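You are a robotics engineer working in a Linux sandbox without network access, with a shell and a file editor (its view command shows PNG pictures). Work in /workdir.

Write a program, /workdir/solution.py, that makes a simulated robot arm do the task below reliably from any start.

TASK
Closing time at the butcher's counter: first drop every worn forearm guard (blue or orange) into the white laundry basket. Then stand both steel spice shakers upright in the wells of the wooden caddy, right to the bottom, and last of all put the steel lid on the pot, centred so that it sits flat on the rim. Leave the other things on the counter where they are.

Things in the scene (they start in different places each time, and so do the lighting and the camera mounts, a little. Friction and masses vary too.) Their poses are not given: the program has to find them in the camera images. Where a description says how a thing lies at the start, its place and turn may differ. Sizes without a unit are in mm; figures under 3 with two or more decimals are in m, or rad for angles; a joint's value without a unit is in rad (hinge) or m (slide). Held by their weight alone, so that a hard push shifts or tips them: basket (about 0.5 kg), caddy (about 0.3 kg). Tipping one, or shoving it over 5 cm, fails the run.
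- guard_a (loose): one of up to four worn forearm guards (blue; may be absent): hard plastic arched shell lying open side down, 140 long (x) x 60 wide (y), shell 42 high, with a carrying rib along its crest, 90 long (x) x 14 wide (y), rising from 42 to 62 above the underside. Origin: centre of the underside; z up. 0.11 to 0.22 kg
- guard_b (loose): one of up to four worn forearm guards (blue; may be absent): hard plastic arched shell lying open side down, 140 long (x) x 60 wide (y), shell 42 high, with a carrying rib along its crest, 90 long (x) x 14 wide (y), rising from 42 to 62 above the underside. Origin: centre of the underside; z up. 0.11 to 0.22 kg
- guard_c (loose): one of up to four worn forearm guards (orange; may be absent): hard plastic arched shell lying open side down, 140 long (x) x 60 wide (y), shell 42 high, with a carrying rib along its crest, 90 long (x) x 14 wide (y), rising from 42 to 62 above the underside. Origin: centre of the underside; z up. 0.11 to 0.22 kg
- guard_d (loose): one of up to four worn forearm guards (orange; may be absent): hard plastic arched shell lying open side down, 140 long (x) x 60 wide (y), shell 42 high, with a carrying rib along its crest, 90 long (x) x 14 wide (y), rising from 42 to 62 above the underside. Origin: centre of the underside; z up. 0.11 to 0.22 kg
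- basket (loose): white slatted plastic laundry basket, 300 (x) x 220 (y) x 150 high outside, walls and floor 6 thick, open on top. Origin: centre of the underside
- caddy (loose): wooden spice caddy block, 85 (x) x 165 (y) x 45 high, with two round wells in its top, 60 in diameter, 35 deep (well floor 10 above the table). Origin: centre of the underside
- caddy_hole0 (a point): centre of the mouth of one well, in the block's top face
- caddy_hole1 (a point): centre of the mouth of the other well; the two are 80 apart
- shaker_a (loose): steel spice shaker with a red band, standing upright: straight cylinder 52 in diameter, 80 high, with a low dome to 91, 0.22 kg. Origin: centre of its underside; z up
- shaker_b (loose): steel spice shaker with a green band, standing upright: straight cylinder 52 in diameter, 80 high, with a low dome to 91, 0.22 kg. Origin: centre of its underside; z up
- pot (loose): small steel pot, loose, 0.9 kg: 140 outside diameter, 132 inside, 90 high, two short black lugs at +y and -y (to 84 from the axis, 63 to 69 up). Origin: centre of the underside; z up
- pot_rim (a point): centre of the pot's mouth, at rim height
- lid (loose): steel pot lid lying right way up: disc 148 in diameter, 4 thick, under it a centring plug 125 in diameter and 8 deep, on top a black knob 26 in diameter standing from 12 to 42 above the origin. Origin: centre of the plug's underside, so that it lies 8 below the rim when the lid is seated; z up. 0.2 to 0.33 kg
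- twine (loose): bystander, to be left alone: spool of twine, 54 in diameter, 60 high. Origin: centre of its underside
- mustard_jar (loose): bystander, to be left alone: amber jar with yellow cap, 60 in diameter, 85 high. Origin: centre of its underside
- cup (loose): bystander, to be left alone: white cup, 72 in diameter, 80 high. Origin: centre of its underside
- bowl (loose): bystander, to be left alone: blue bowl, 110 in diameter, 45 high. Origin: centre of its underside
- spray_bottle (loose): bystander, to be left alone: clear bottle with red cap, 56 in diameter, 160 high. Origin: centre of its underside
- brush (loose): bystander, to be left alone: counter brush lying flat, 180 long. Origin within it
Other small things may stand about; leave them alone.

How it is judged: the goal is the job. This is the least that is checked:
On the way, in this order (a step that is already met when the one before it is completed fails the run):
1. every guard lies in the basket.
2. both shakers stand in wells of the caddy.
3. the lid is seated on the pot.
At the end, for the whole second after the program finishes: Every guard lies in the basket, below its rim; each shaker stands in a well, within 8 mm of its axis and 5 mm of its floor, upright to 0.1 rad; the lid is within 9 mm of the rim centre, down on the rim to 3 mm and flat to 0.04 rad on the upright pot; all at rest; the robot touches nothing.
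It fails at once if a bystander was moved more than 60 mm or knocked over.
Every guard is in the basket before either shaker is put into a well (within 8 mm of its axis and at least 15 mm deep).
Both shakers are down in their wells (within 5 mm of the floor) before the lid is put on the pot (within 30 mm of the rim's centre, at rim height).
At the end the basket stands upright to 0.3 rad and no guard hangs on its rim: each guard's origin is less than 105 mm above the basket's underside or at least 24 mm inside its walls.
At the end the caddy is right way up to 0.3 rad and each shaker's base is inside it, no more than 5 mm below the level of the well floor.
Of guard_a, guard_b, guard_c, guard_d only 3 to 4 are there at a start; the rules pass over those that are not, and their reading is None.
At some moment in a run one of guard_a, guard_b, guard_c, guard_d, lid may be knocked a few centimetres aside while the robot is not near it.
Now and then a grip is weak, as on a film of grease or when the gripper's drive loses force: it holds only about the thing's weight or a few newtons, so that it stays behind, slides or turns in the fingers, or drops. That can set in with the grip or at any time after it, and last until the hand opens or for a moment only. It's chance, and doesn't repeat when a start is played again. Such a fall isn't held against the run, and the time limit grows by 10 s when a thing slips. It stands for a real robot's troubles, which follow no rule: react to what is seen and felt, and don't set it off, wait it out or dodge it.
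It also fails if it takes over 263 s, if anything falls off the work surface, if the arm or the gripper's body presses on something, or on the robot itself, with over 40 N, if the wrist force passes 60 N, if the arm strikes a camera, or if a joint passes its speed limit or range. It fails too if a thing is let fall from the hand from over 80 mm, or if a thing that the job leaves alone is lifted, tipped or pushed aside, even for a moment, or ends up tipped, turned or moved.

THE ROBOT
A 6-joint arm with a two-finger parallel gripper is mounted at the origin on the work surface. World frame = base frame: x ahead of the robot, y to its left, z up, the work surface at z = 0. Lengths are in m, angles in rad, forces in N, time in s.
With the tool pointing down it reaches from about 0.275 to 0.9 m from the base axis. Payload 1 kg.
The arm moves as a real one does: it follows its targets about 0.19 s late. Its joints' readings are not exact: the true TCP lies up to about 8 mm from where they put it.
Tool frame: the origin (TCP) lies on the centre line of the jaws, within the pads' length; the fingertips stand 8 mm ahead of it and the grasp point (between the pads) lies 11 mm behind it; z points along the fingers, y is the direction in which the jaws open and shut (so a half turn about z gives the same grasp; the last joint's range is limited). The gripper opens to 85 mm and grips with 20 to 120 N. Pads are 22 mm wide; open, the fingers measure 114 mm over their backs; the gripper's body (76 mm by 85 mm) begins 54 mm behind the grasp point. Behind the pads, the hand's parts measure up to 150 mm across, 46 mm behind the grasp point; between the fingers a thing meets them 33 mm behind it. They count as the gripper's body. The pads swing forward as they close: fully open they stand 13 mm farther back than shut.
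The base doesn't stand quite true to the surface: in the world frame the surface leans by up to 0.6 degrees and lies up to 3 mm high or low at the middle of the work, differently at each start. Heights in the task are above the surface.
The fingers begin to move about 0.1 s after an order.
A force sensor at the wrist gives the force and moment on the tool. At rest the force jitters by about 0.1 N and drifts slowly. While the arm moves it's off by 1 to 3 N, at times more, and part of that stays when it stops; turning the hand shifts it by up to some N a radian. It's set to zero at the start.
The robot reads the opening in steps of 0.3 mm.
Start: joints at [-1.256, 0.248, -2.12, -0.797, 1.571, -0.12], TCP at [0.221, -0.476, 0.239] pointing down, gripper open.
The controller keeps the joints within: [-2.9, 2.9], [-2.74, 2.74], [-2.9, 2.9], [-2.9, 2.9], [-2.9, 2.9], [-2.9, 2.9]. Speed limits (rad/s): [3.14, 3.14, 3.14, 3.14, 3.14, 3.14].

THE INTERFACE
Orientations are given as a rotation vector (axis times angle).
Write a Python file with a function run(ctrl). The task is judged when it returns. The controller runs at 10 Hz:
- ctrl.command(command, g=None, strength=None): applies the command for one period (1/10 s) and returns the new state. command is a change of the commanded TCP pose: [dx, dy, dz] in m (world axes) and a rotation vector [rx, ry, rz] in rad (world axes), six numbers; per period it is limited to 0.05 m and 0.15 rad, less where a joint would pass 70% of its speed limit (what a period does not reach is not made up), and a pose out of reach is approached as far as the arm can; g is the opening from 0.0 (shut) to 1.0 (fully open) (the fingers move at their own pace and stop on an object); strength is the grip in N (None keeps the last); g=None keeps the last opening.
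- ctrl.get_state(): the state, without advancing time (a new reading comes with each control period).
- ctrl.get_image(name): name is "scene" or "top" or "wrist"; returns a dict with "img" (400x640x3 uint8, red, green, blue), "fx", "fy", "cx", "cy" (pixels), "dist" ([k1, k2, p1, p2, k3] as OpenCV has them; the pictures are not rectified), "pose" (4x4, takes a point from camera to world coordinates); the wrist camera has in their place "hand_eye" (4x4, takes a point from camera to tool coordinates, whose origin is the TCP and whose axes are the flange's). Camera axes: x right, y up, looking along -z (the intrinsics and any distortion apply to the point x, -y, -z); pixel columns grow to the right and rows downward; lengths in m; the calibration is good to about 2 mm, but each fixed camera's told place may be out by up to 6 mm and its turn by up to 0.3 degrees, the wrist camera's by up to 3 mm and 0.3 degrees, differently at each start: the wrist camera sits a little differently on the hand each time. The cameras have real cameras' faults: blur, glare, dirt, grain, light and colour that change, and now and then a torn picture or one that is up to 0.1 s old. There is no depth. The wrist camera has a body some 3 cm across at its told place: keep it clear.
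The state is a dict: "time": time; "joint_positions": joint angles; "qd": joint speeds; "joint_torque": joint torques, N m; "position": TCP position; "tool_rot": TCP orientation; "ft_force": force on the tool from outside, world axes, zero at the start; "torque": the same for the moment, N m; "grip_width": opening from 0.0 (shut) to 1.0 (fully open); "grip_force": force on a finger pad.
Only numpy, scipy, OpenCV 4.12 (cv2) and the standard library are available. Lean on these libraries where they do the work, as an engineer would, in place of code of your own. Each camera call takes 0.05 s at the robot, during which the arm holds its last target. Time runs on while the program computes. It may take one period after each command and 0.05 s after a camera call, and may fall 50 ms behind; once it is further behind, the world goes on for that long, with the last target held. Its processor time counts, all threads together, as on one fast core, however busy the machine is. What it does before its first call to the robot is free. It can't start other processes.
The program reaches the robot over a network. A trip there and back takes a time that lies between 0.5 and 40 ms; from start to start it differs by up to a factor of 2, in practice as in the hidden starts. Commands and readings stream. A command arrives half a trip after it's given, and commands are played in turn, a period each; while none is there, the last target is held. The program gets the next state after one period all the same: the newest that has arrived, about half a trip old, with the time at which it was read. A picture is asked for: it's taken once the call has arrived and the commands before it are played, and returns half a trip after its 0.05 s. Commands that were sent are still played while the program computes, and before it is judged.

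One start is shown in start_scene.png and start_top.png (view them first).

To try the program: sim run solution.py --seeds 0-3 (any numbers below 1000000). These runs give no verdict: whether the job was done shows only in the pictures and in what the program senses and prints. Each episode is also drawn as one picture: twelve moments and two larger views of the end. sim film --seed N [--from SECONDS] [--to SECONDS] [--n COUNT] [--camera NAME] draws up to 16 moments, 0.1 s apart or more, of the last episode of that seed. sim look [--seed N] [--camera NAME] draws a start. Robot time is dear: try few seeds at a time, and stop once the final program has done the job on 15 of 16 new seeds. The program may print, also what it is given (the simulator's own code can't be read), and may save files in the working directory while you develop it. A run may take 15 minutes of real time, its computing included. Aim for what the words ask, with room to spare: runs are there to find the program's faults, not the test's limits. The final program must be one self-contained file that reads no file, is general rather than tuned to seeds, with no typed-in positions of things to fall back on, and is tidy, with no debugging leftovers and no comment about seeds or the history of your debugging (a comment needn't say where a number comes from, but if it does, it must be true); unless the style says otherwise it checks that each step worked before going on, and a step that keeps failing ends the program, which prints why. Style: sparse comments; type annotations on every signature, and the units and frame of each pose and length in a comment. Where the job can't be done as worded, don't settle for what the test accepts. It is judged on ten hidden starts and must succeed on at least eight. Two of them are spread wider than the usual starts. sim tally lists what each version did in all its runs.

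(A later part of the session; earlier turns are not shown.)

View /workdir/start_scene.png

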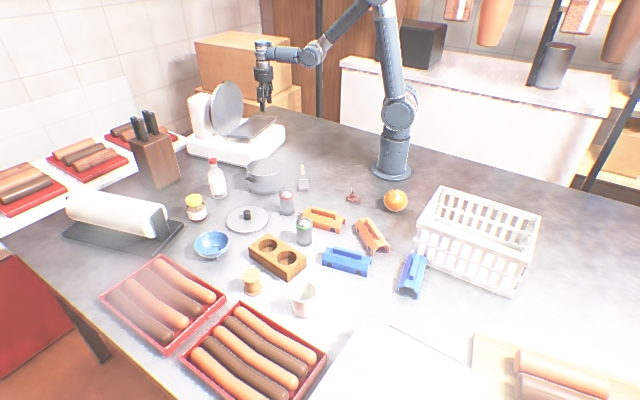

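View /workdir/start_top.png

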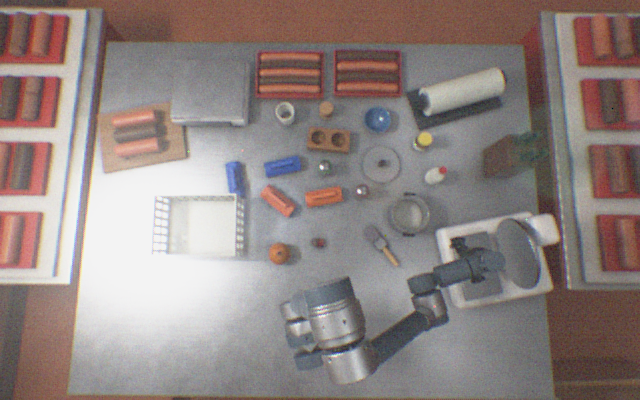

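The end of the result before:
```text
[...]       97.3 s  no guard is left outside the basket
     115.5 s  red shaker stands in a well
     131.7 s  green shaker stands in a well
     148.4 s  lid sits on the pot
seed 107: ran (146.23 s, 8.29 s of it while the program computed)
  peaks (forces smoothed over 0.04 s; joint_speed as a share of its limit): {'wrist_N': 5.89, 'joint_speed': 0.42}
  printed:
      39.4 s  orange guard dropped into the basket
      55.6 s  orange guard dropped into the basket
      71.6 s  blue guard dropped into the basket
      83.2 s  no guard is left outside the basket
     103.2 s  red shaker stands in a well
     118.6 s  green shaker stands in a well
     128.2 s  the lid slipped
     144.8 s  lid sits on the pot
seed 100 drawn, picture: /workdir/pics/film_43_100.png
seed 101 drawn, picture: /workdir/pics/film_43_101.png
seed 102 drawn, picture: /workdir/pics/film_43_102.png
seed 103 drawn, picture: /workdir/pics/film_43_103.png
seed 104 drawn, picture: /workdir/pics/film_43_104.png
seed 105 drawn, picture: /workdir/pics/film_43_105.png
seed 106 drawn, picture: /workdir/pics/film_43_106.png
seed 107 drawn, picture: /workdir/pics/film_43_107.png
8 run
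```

```bash
cd /workdir && cat > ends.py <<'E'
import sys,glob,cv2,numpy as np
rows=[]
for s in sys.argv[2:]:
    im=cv2.imread(sorted(glob.glob(f'pics/film_*_{s}.png'))[-1])
    row=np.hstack([im[675:], np.vstack([im[:225,:300],im[450:675,900:]])]); cv2.putText(row,s,(10,45),0,1,(0,255,0),2); rows.append(row)
cv2.imwrite(sys.argv[1],np.vstack(rows))
E
python3 ends.py m1.png 100 101 102 103; python3 ends.py m2.png 104 105 106 107; sim tally | tail -3
```

View /workdir/m1.png

View /workdir/m2.png

```text
version 10, dev.py: 4 runs, on seeds 13,23-25; peak wrist force 62 N, highest fall 88 mm, largest shift of a thing to be left alone 37 mm
version 11, dev.py: 1 runs, on seeds 23; peak wrist force 9 N, highest fall 54 mm, largest shift of a thing to be left alone 0 mm
version 12, solution.py as it stands: 8 runs, on seeds 100-107; peak wrist force 9 N, highest fall 8 mm, largest shift of a thing to be left alone 0 mm
```

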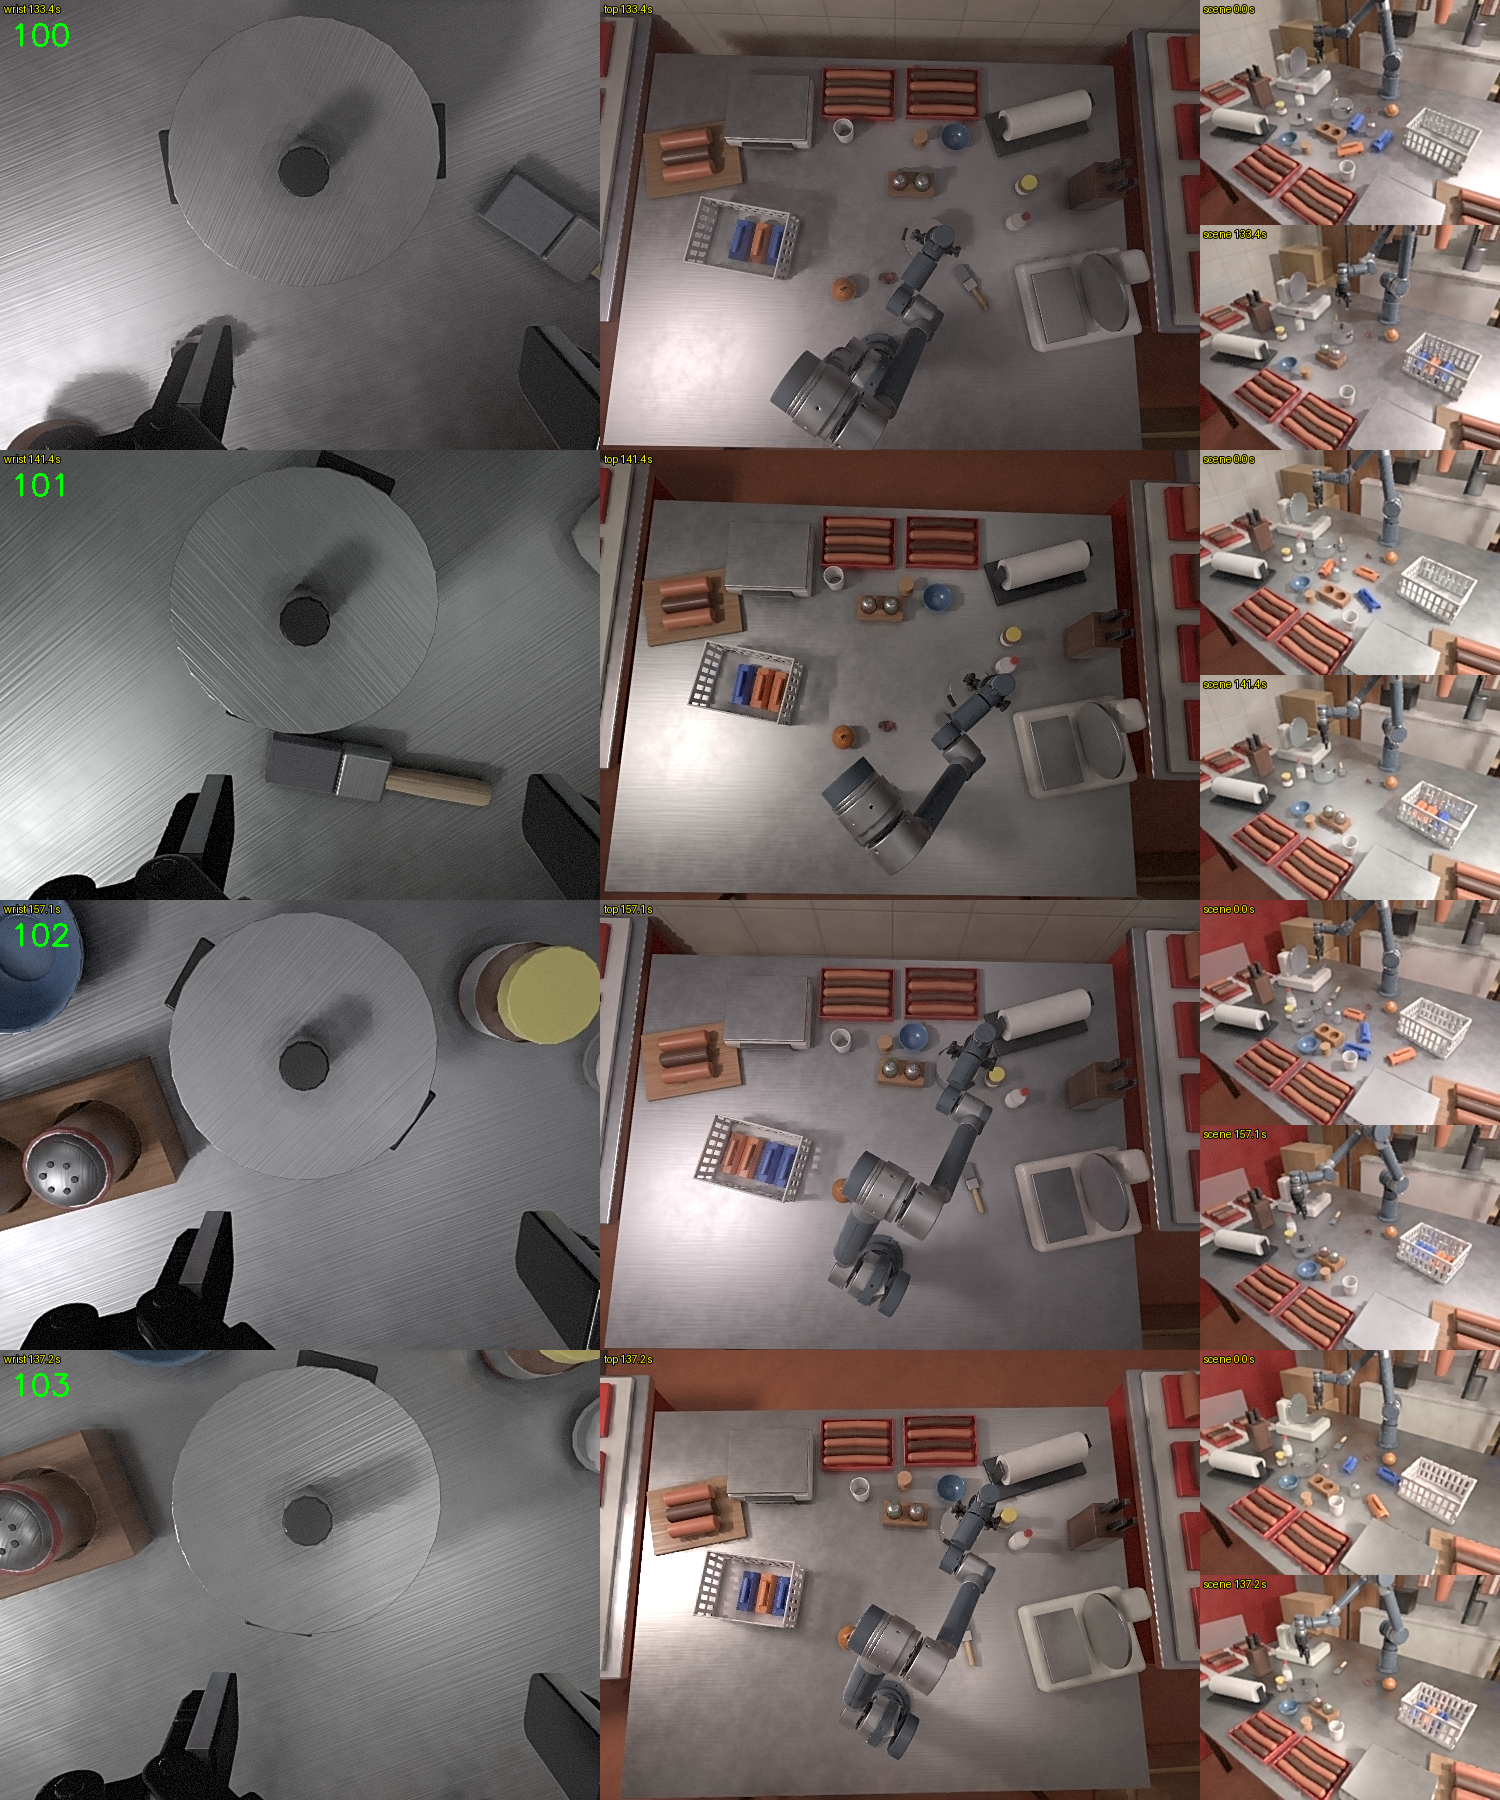

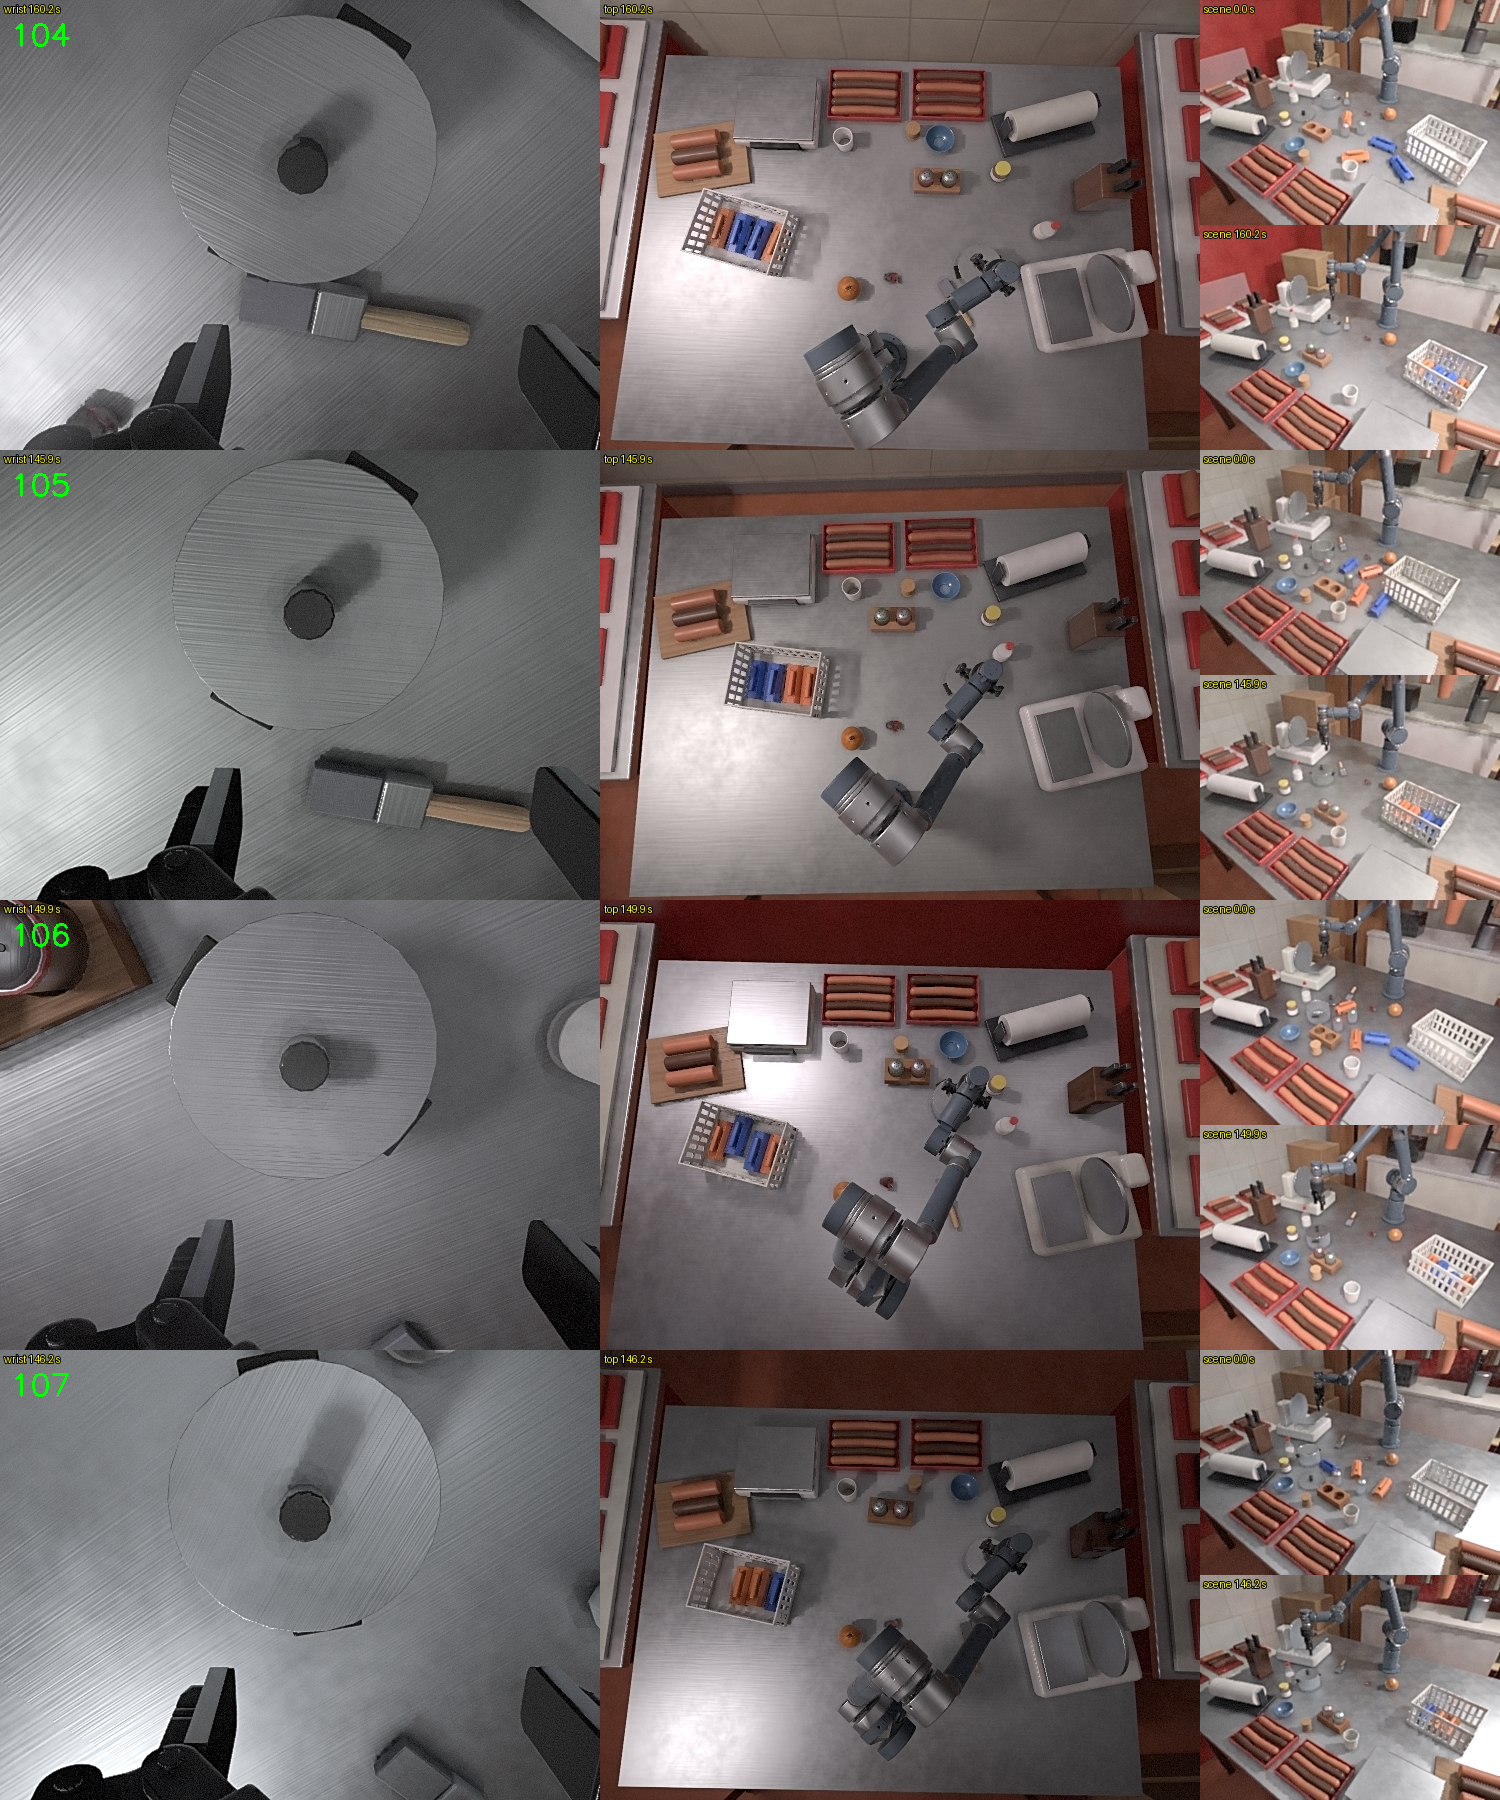

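```bash
cd /workdir && md5sum solution.py; sim run solution.py --seeds 108-115 > fin2.txt; cat fin2.txt; python3 ends.py m1.png 108 109 110 111; python3 ends.py m2.png 112 113 114 115; sim tally | tail -2
```

View /workdir/m1.png

View /workdir/m2.png

```text
e0a45e2ea149d0286dbe7a8242fe603c  solution.py
seed 108: ran (157.12 s, 8.47 s of it while the program computed)
  peaks (forces smoothed over 0.04 s; joint_speed as a share of its limit): {'wrist_N': 5.26, 'joint_speed': 0.42}
  printed:
      40.6 s  orange guard dropped into the basket
      54.8 s  blue guard dropped into the basket
      71.4 s  orange guard dropped into the basket
      78.8 s  the blue guard slipped
      93.4 s  blue guard dropped into the basket
     103.9 s  no guard is left outside the basket
     122.4 s  red shaker stands in a well
     139.0 s  green shaker stands in a well
     155.6 s  lid sits on the pot
seed 109: ran (136.12 s, 8.25 s of it while the program computed)
  peaks (forces smoothed over 0.04 s; joint_speed as a share of its limit): {'wrist_N': 6.51, 'joint_speed': 0.44}
  printed:
      41.1 s  orange guard dropped into the basket
      57.2 s  orange guard dropped into the basket
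      72.4 s  blue guard dropped into the basket
      83.1 s  no guard is left outside the basket
     102.0 s  red shaker stands in a well
     118.1 s  green shaker stands in a well
     134.7 s  lid sits on the pot
seed 110: ran (143.79 s, 8.56 s of it while the program computed)
  peaks (forces smoothed over 0.04 s; joint_speed as a share of its limit): {'wrist_N': 6.82, 'joint_speed': 0.42}
  printed:
      32.5 s  the blue guard slipped
      45.9 s  blue guard dropped into the basket
      59.4 s  blue guard dropped into the basket
      77.7 s  orange guard dropped into the basket
      88.6 s  no guard is left outside the basket
     107.6 s  red shaker stands in a well
     125.6 s  green shaker stands in a well
     142.3 s  lid sits on the pot
seed 111: ran (146.73 s, 8.18 s of it while the program computed)
  peaks (forces smoothed over 0.04 s; joint_speed as a share of its limit): {'wrist_N': 8.45, 'joint_speed': 0.43}
  printed:
      39.1 s  orange guard dropped into the basket
      52.8 s  orange guard dropped into the basket
      69.1 s  blue guard dropped into the basket
      84.3 s  blue guard dropped into the basket
      95.0 s  no guard is left outside the basket
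     112.8 s  red shaker stands in a well
     128.7 s  green shaker stands in a well
     145.2 s  lid sits on the pot
seed 112: ran (167.81 s, 11.52 s of it while the program computed)
  peaks (forces smoothed over 0.04 s; joint_speed as a share of its limit): {'wrist_N': 13.75, 'joint_speed': 0.42}
  printed:
      42.0 s  orange guard dropped into the basket
      58.5 s  blue guard dropped into the basket
      65.3 s  the blue guard slipped
      71.9 s  the blue guard slipped
      87.0 s  blue guard dropped into the basket
     102.6 s  orange guard dropped into the basket
     113.2 s  no guard is left outside the basket
     133.8 s  red shaker stands in a well
     149.5 s  green shaker stands in a well
     166.2 s  lid sits on the pot
seed 113: ran (135.07 s, 8.01 s of it while the program computed)
  peaks (forces smoothed over 0.04 s; joint_speed as a share of its limit): {'wrist_N': 5.51, 'joint_speed': 0.42}
  printed:
      38.6 s  orange guard dropped into the basket
      54.4 s  orange guard dropped into the basket
      70.3 s  blue guard dropped into the basket
      80.9 s  no guard is left outside the basket
     100.2 s  red shaker stands in a well
     116.1 s  green shaker stands in a well
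     133.6 s  lid sits on the pot
seed 114: ran (142.88 s, 8.41 s of it while the program computed)
  peaks (forces smoothed over 0.04 s; joint_speed as a share of its limit): {'wrist_N': 9.87, 'joint_speed': 0.42}
  printed:
      38.3 s  orange guard dropped into the basket
      53.9 s  blue guard dropped into the basket
      68.8 s  orange guard dropped into the basket
      79.7 s  no guard is left outside the basket
      98.9 s  red shaker stands in a well
     114.5 s  green shaker stands in a well
     124.2 s  the lid slipped
     141.4 s  lid sits on the pot
seed 115: ran (136.6 s, 8.41 s of it while the program computed)
  peaks (forces smoothed over 0.04 s; joint_speed as a share of its limit): {'wrist_N': 16.67, 'joint_speed': 0.42}
  printed:
      43.1 s  blue guard dropped into the basket
      58.7 s  blue guard dropped into the basket
      72.1 s  orange guard dropped into the basket
      82.7 s  no guard is left outside the basket
     102.0 s  red shaker stands in a well
     117.8 s  green shaker stands in a well
     135.1 s  lid sits on the pot
seed 108 drawn, picture: /workdir/pics/film_51_108.png
seed 109 drawn, picture: /workdir/pics/film_51_109.png
seed 110 drawn, picture: /workdir/pics/film_51_110.png
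seed 111 drawn, picture: /workdir/pics/film_51_111.png
seed 112 drawn, picture: /workdir/pics/film_51_112.png
seed 113 drawn, picture: /workdir/pics/film_51_113.png
seed 114 drawn, picture: /workdir/pics/film_51_114.png
seed 115 drawn, picture: /workdir/pics/film_51_115.png
8 run
version 11, dev.py: 1 runs, on seeds 23; peak wrist force 9 N, highest fall 54 mm, largest shift of a thing to be left alone 0 mm
version 12, solution.py as it stands: 16 runs, on seeds 100-115; peak wrist force 17 N, highest fall 8 mm, largest shift of a thing to be left alone 0 mm
```

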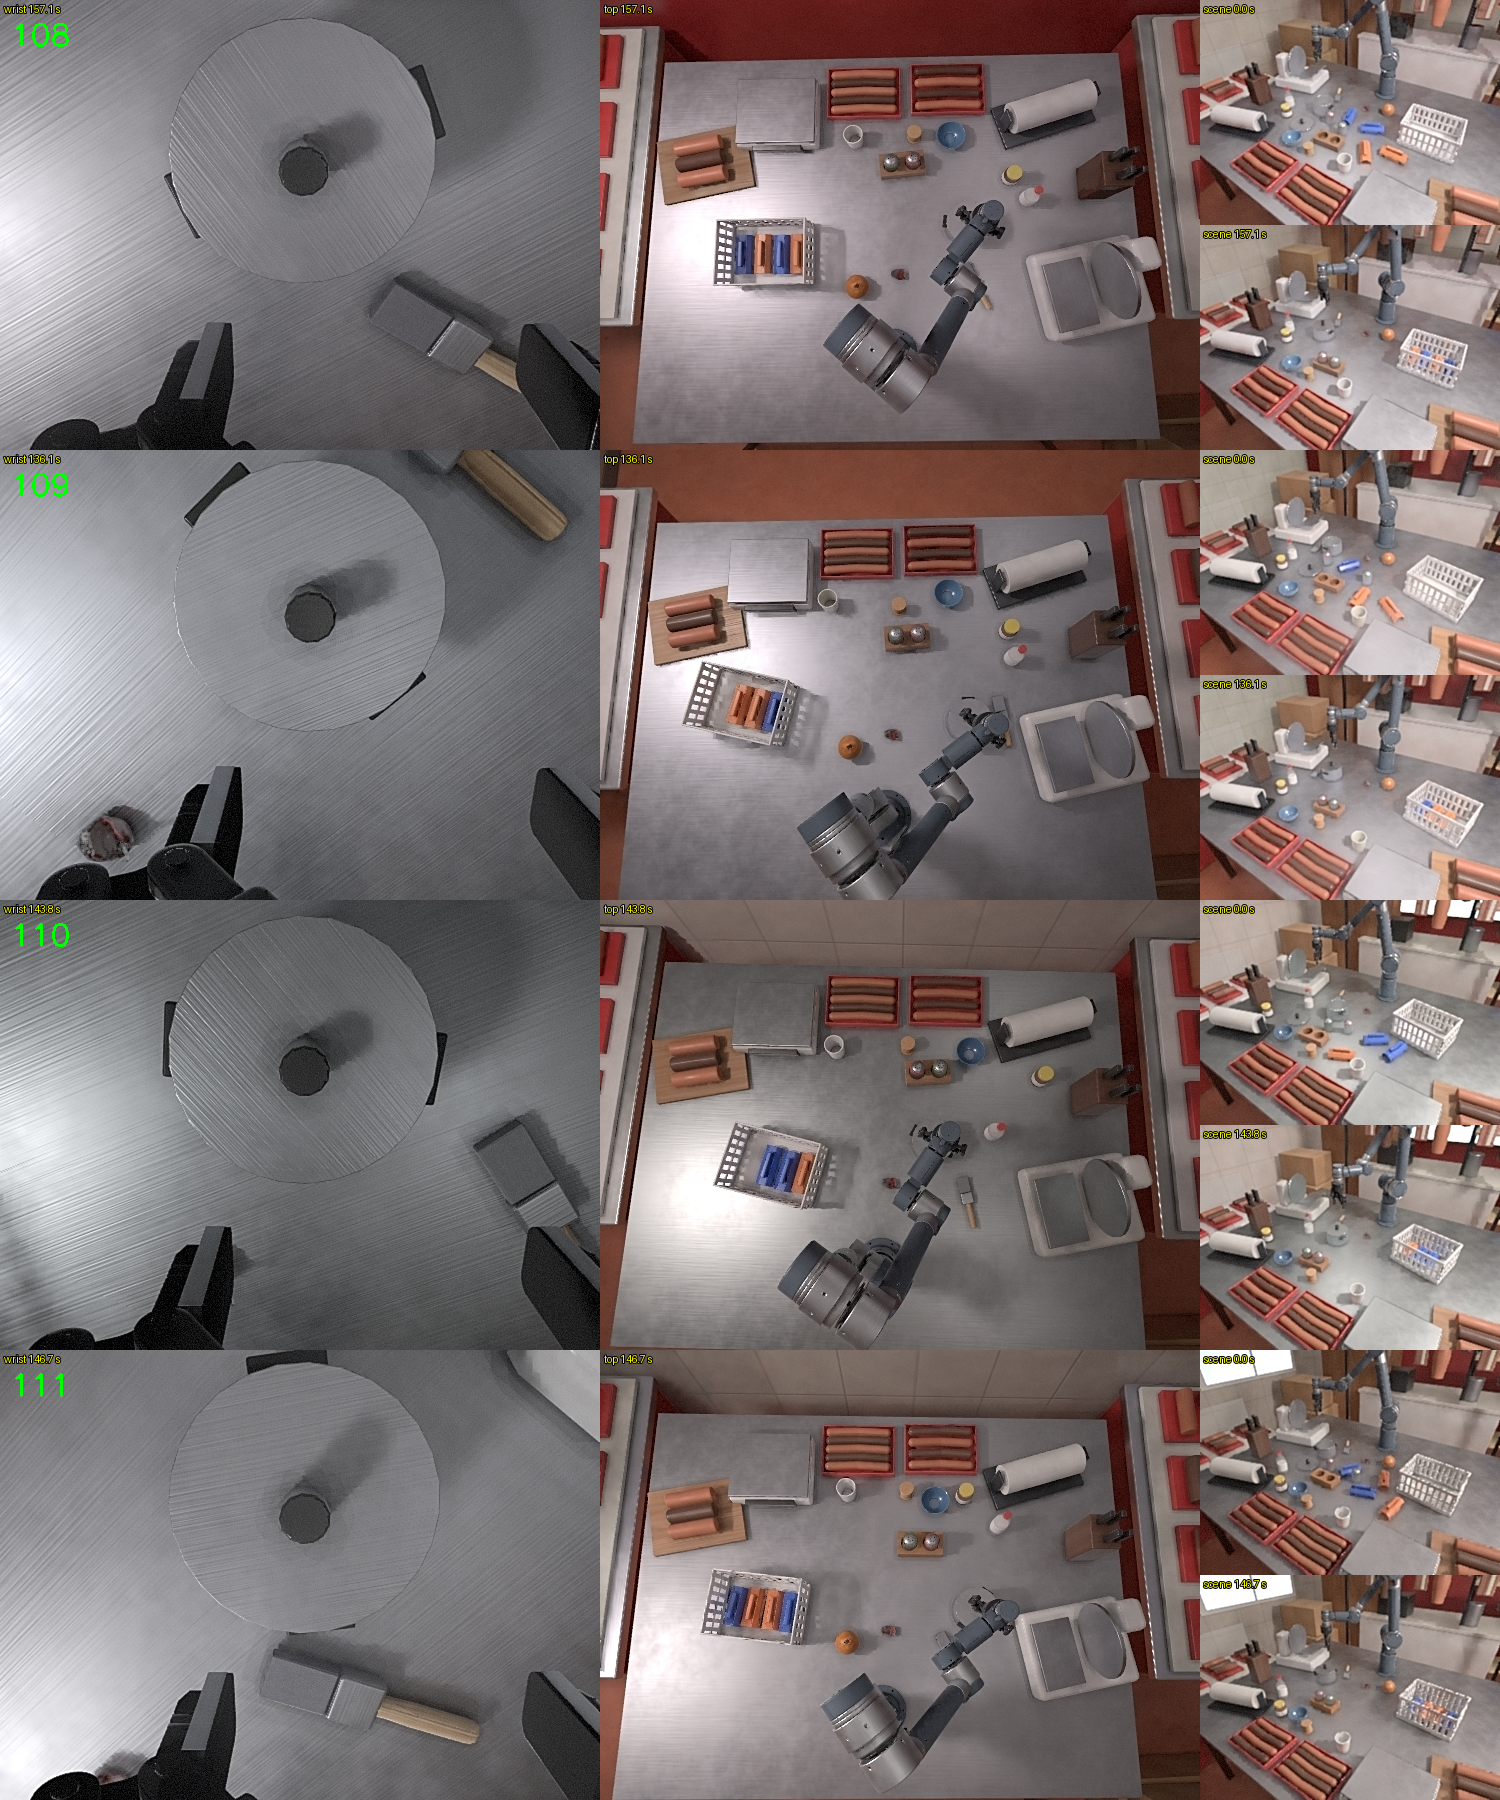

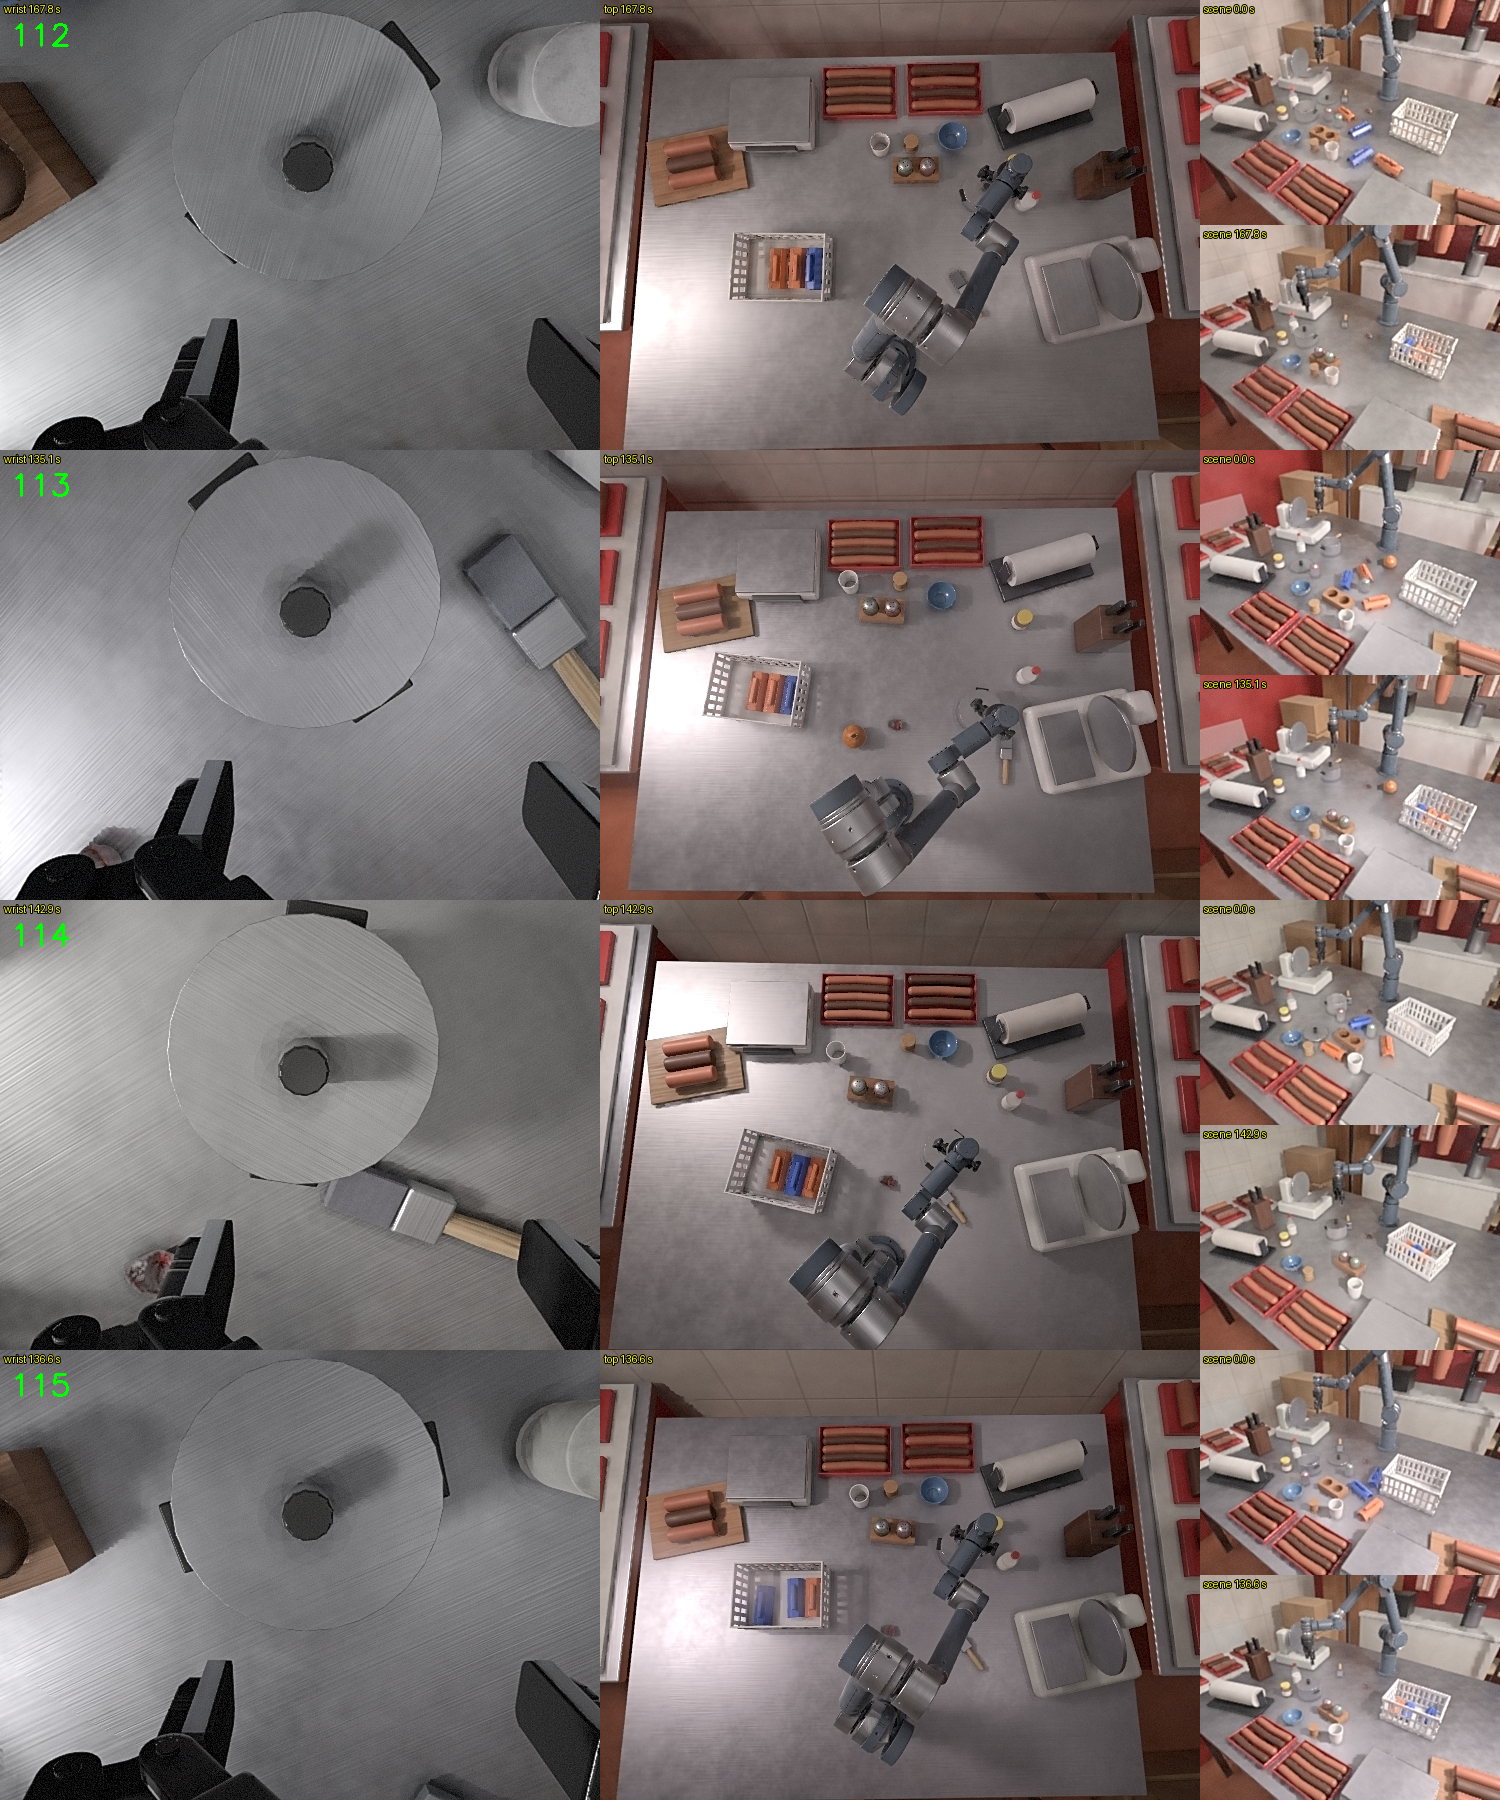

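```bash
cd /workdir && sim film --seed 112 --from 40 --to 105 --n 16 --camera wrist; sim film --seed 115 --from 30 --to 75 --n 12 --camera top; ls -t pics | head -3
```

```text
picture: /workdir/pics/part_0_112.png
picture: /workdir/pics/part_1_115.png
part_1_115.png
part_0_112.png
film_51_115.png
```

View /workdir/pics/part_0_112.png

View /workdir/pics/part_1_115.png

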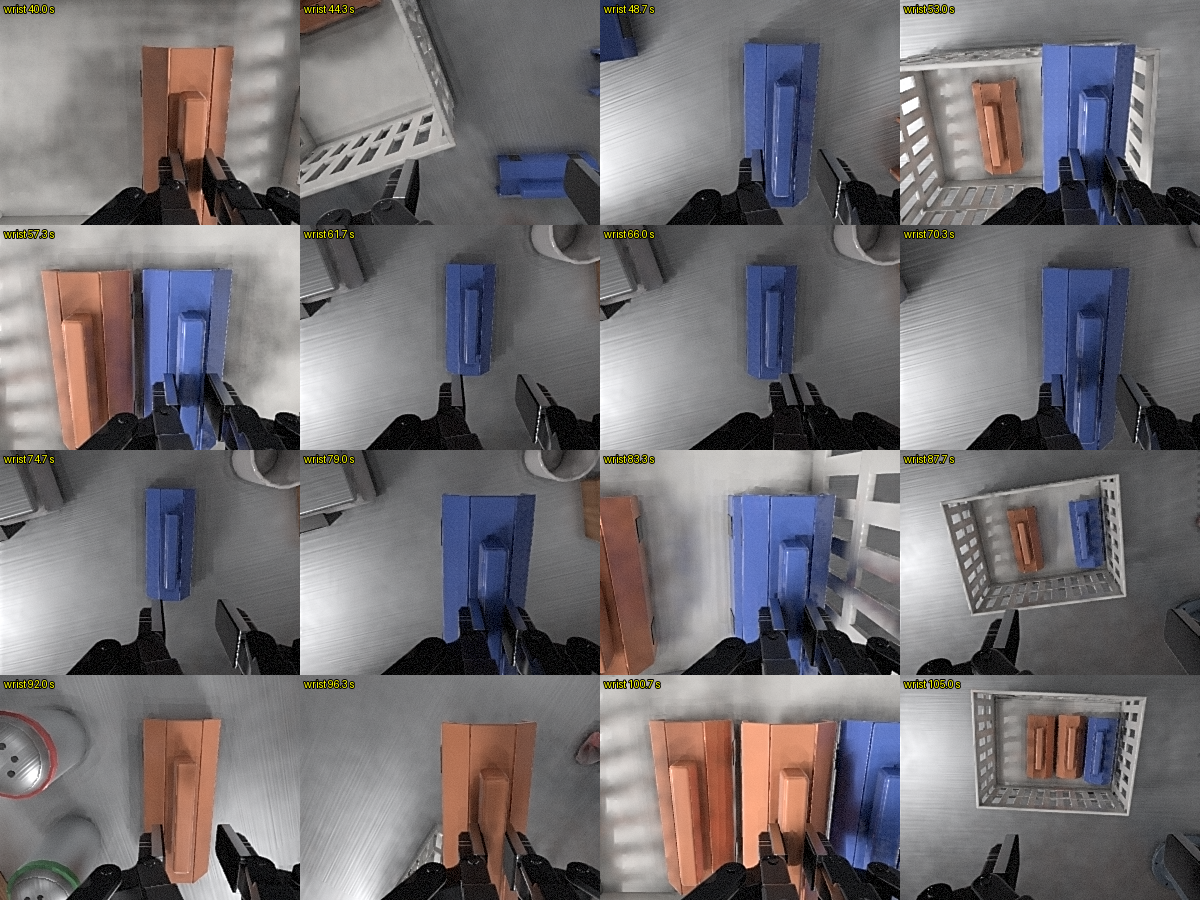

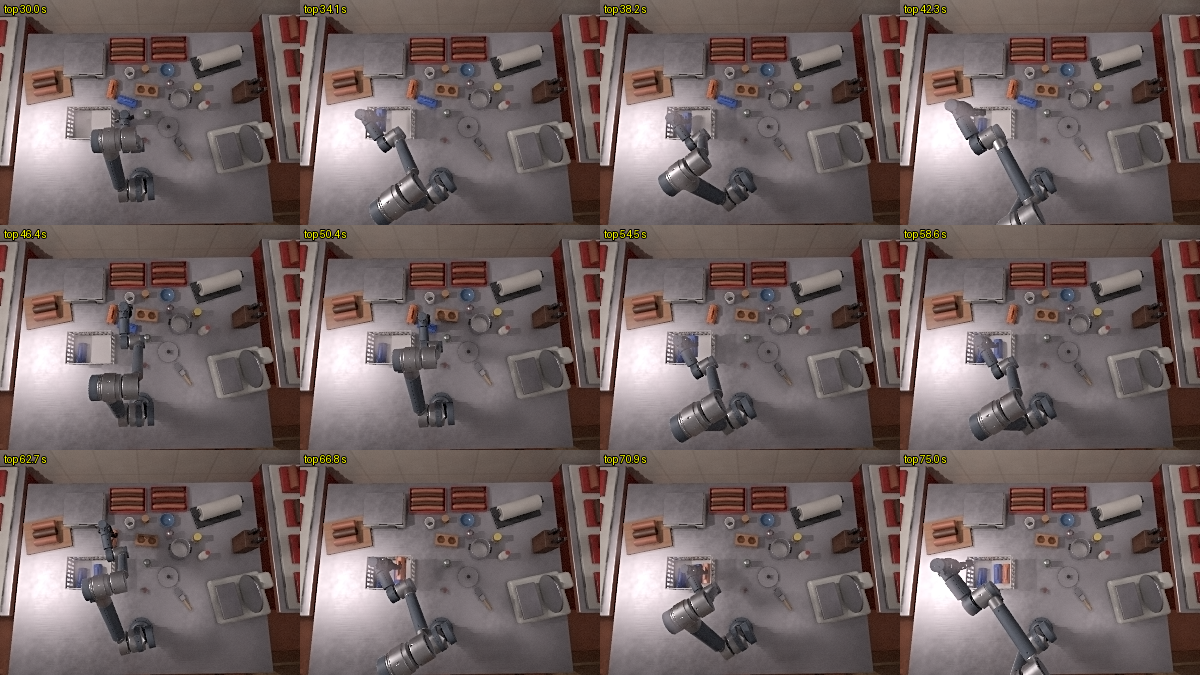

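```bash
cd /workdir && sim film --seed 112 --from 167 --to 167.5 --n 1 --camera scene; f=$(ls -t pics/part* | head -1); python3 -c "
import cv2,sys
im=cv2.imread('$f'); print(im.shape); h,w=im.shape[:2]
cv2.imwrite('m1.png',cv2.resize(im,None,fx=1400/w,fy=1400/w,interpolation=cv2.INTER_CUBIC))"; md5sum solution.py; grep -n -i "seed\|debug\|open(\|TODO" solution.py; grep -c slipped fin1.txt fin2.txt
```

View /workdir/m1.png

```text
picture: /workdir/pics/part_2_112.png
(450, 1200, 3)
e0a45e2ea149d0286dbe7a8242fe603c  solution.py
fin1.txt:3
fin2.txt:5
```

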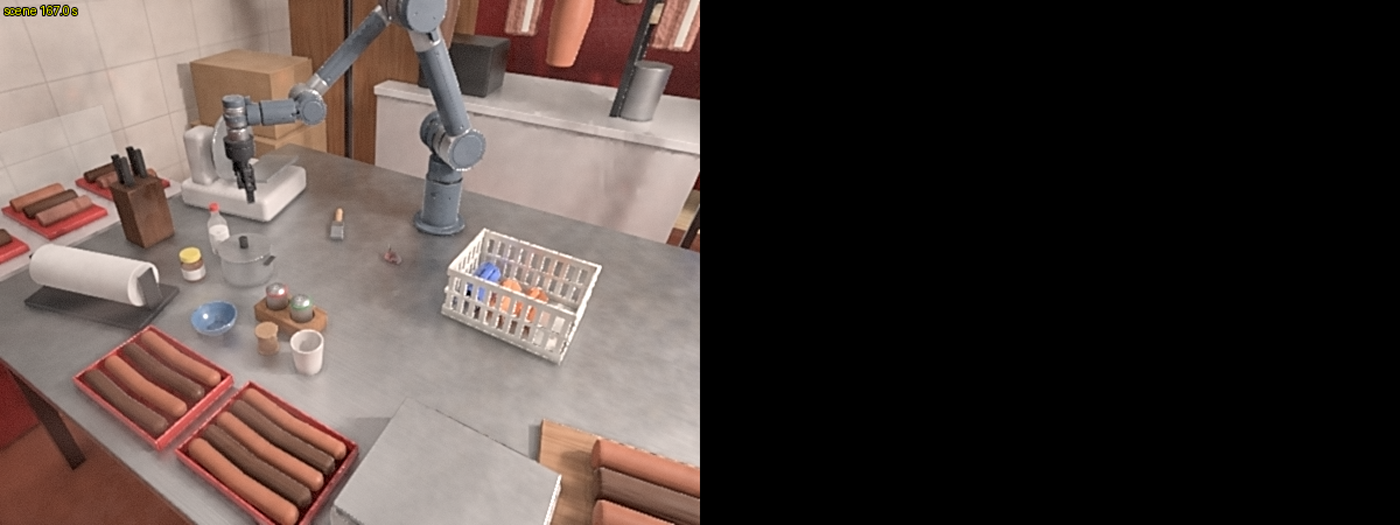

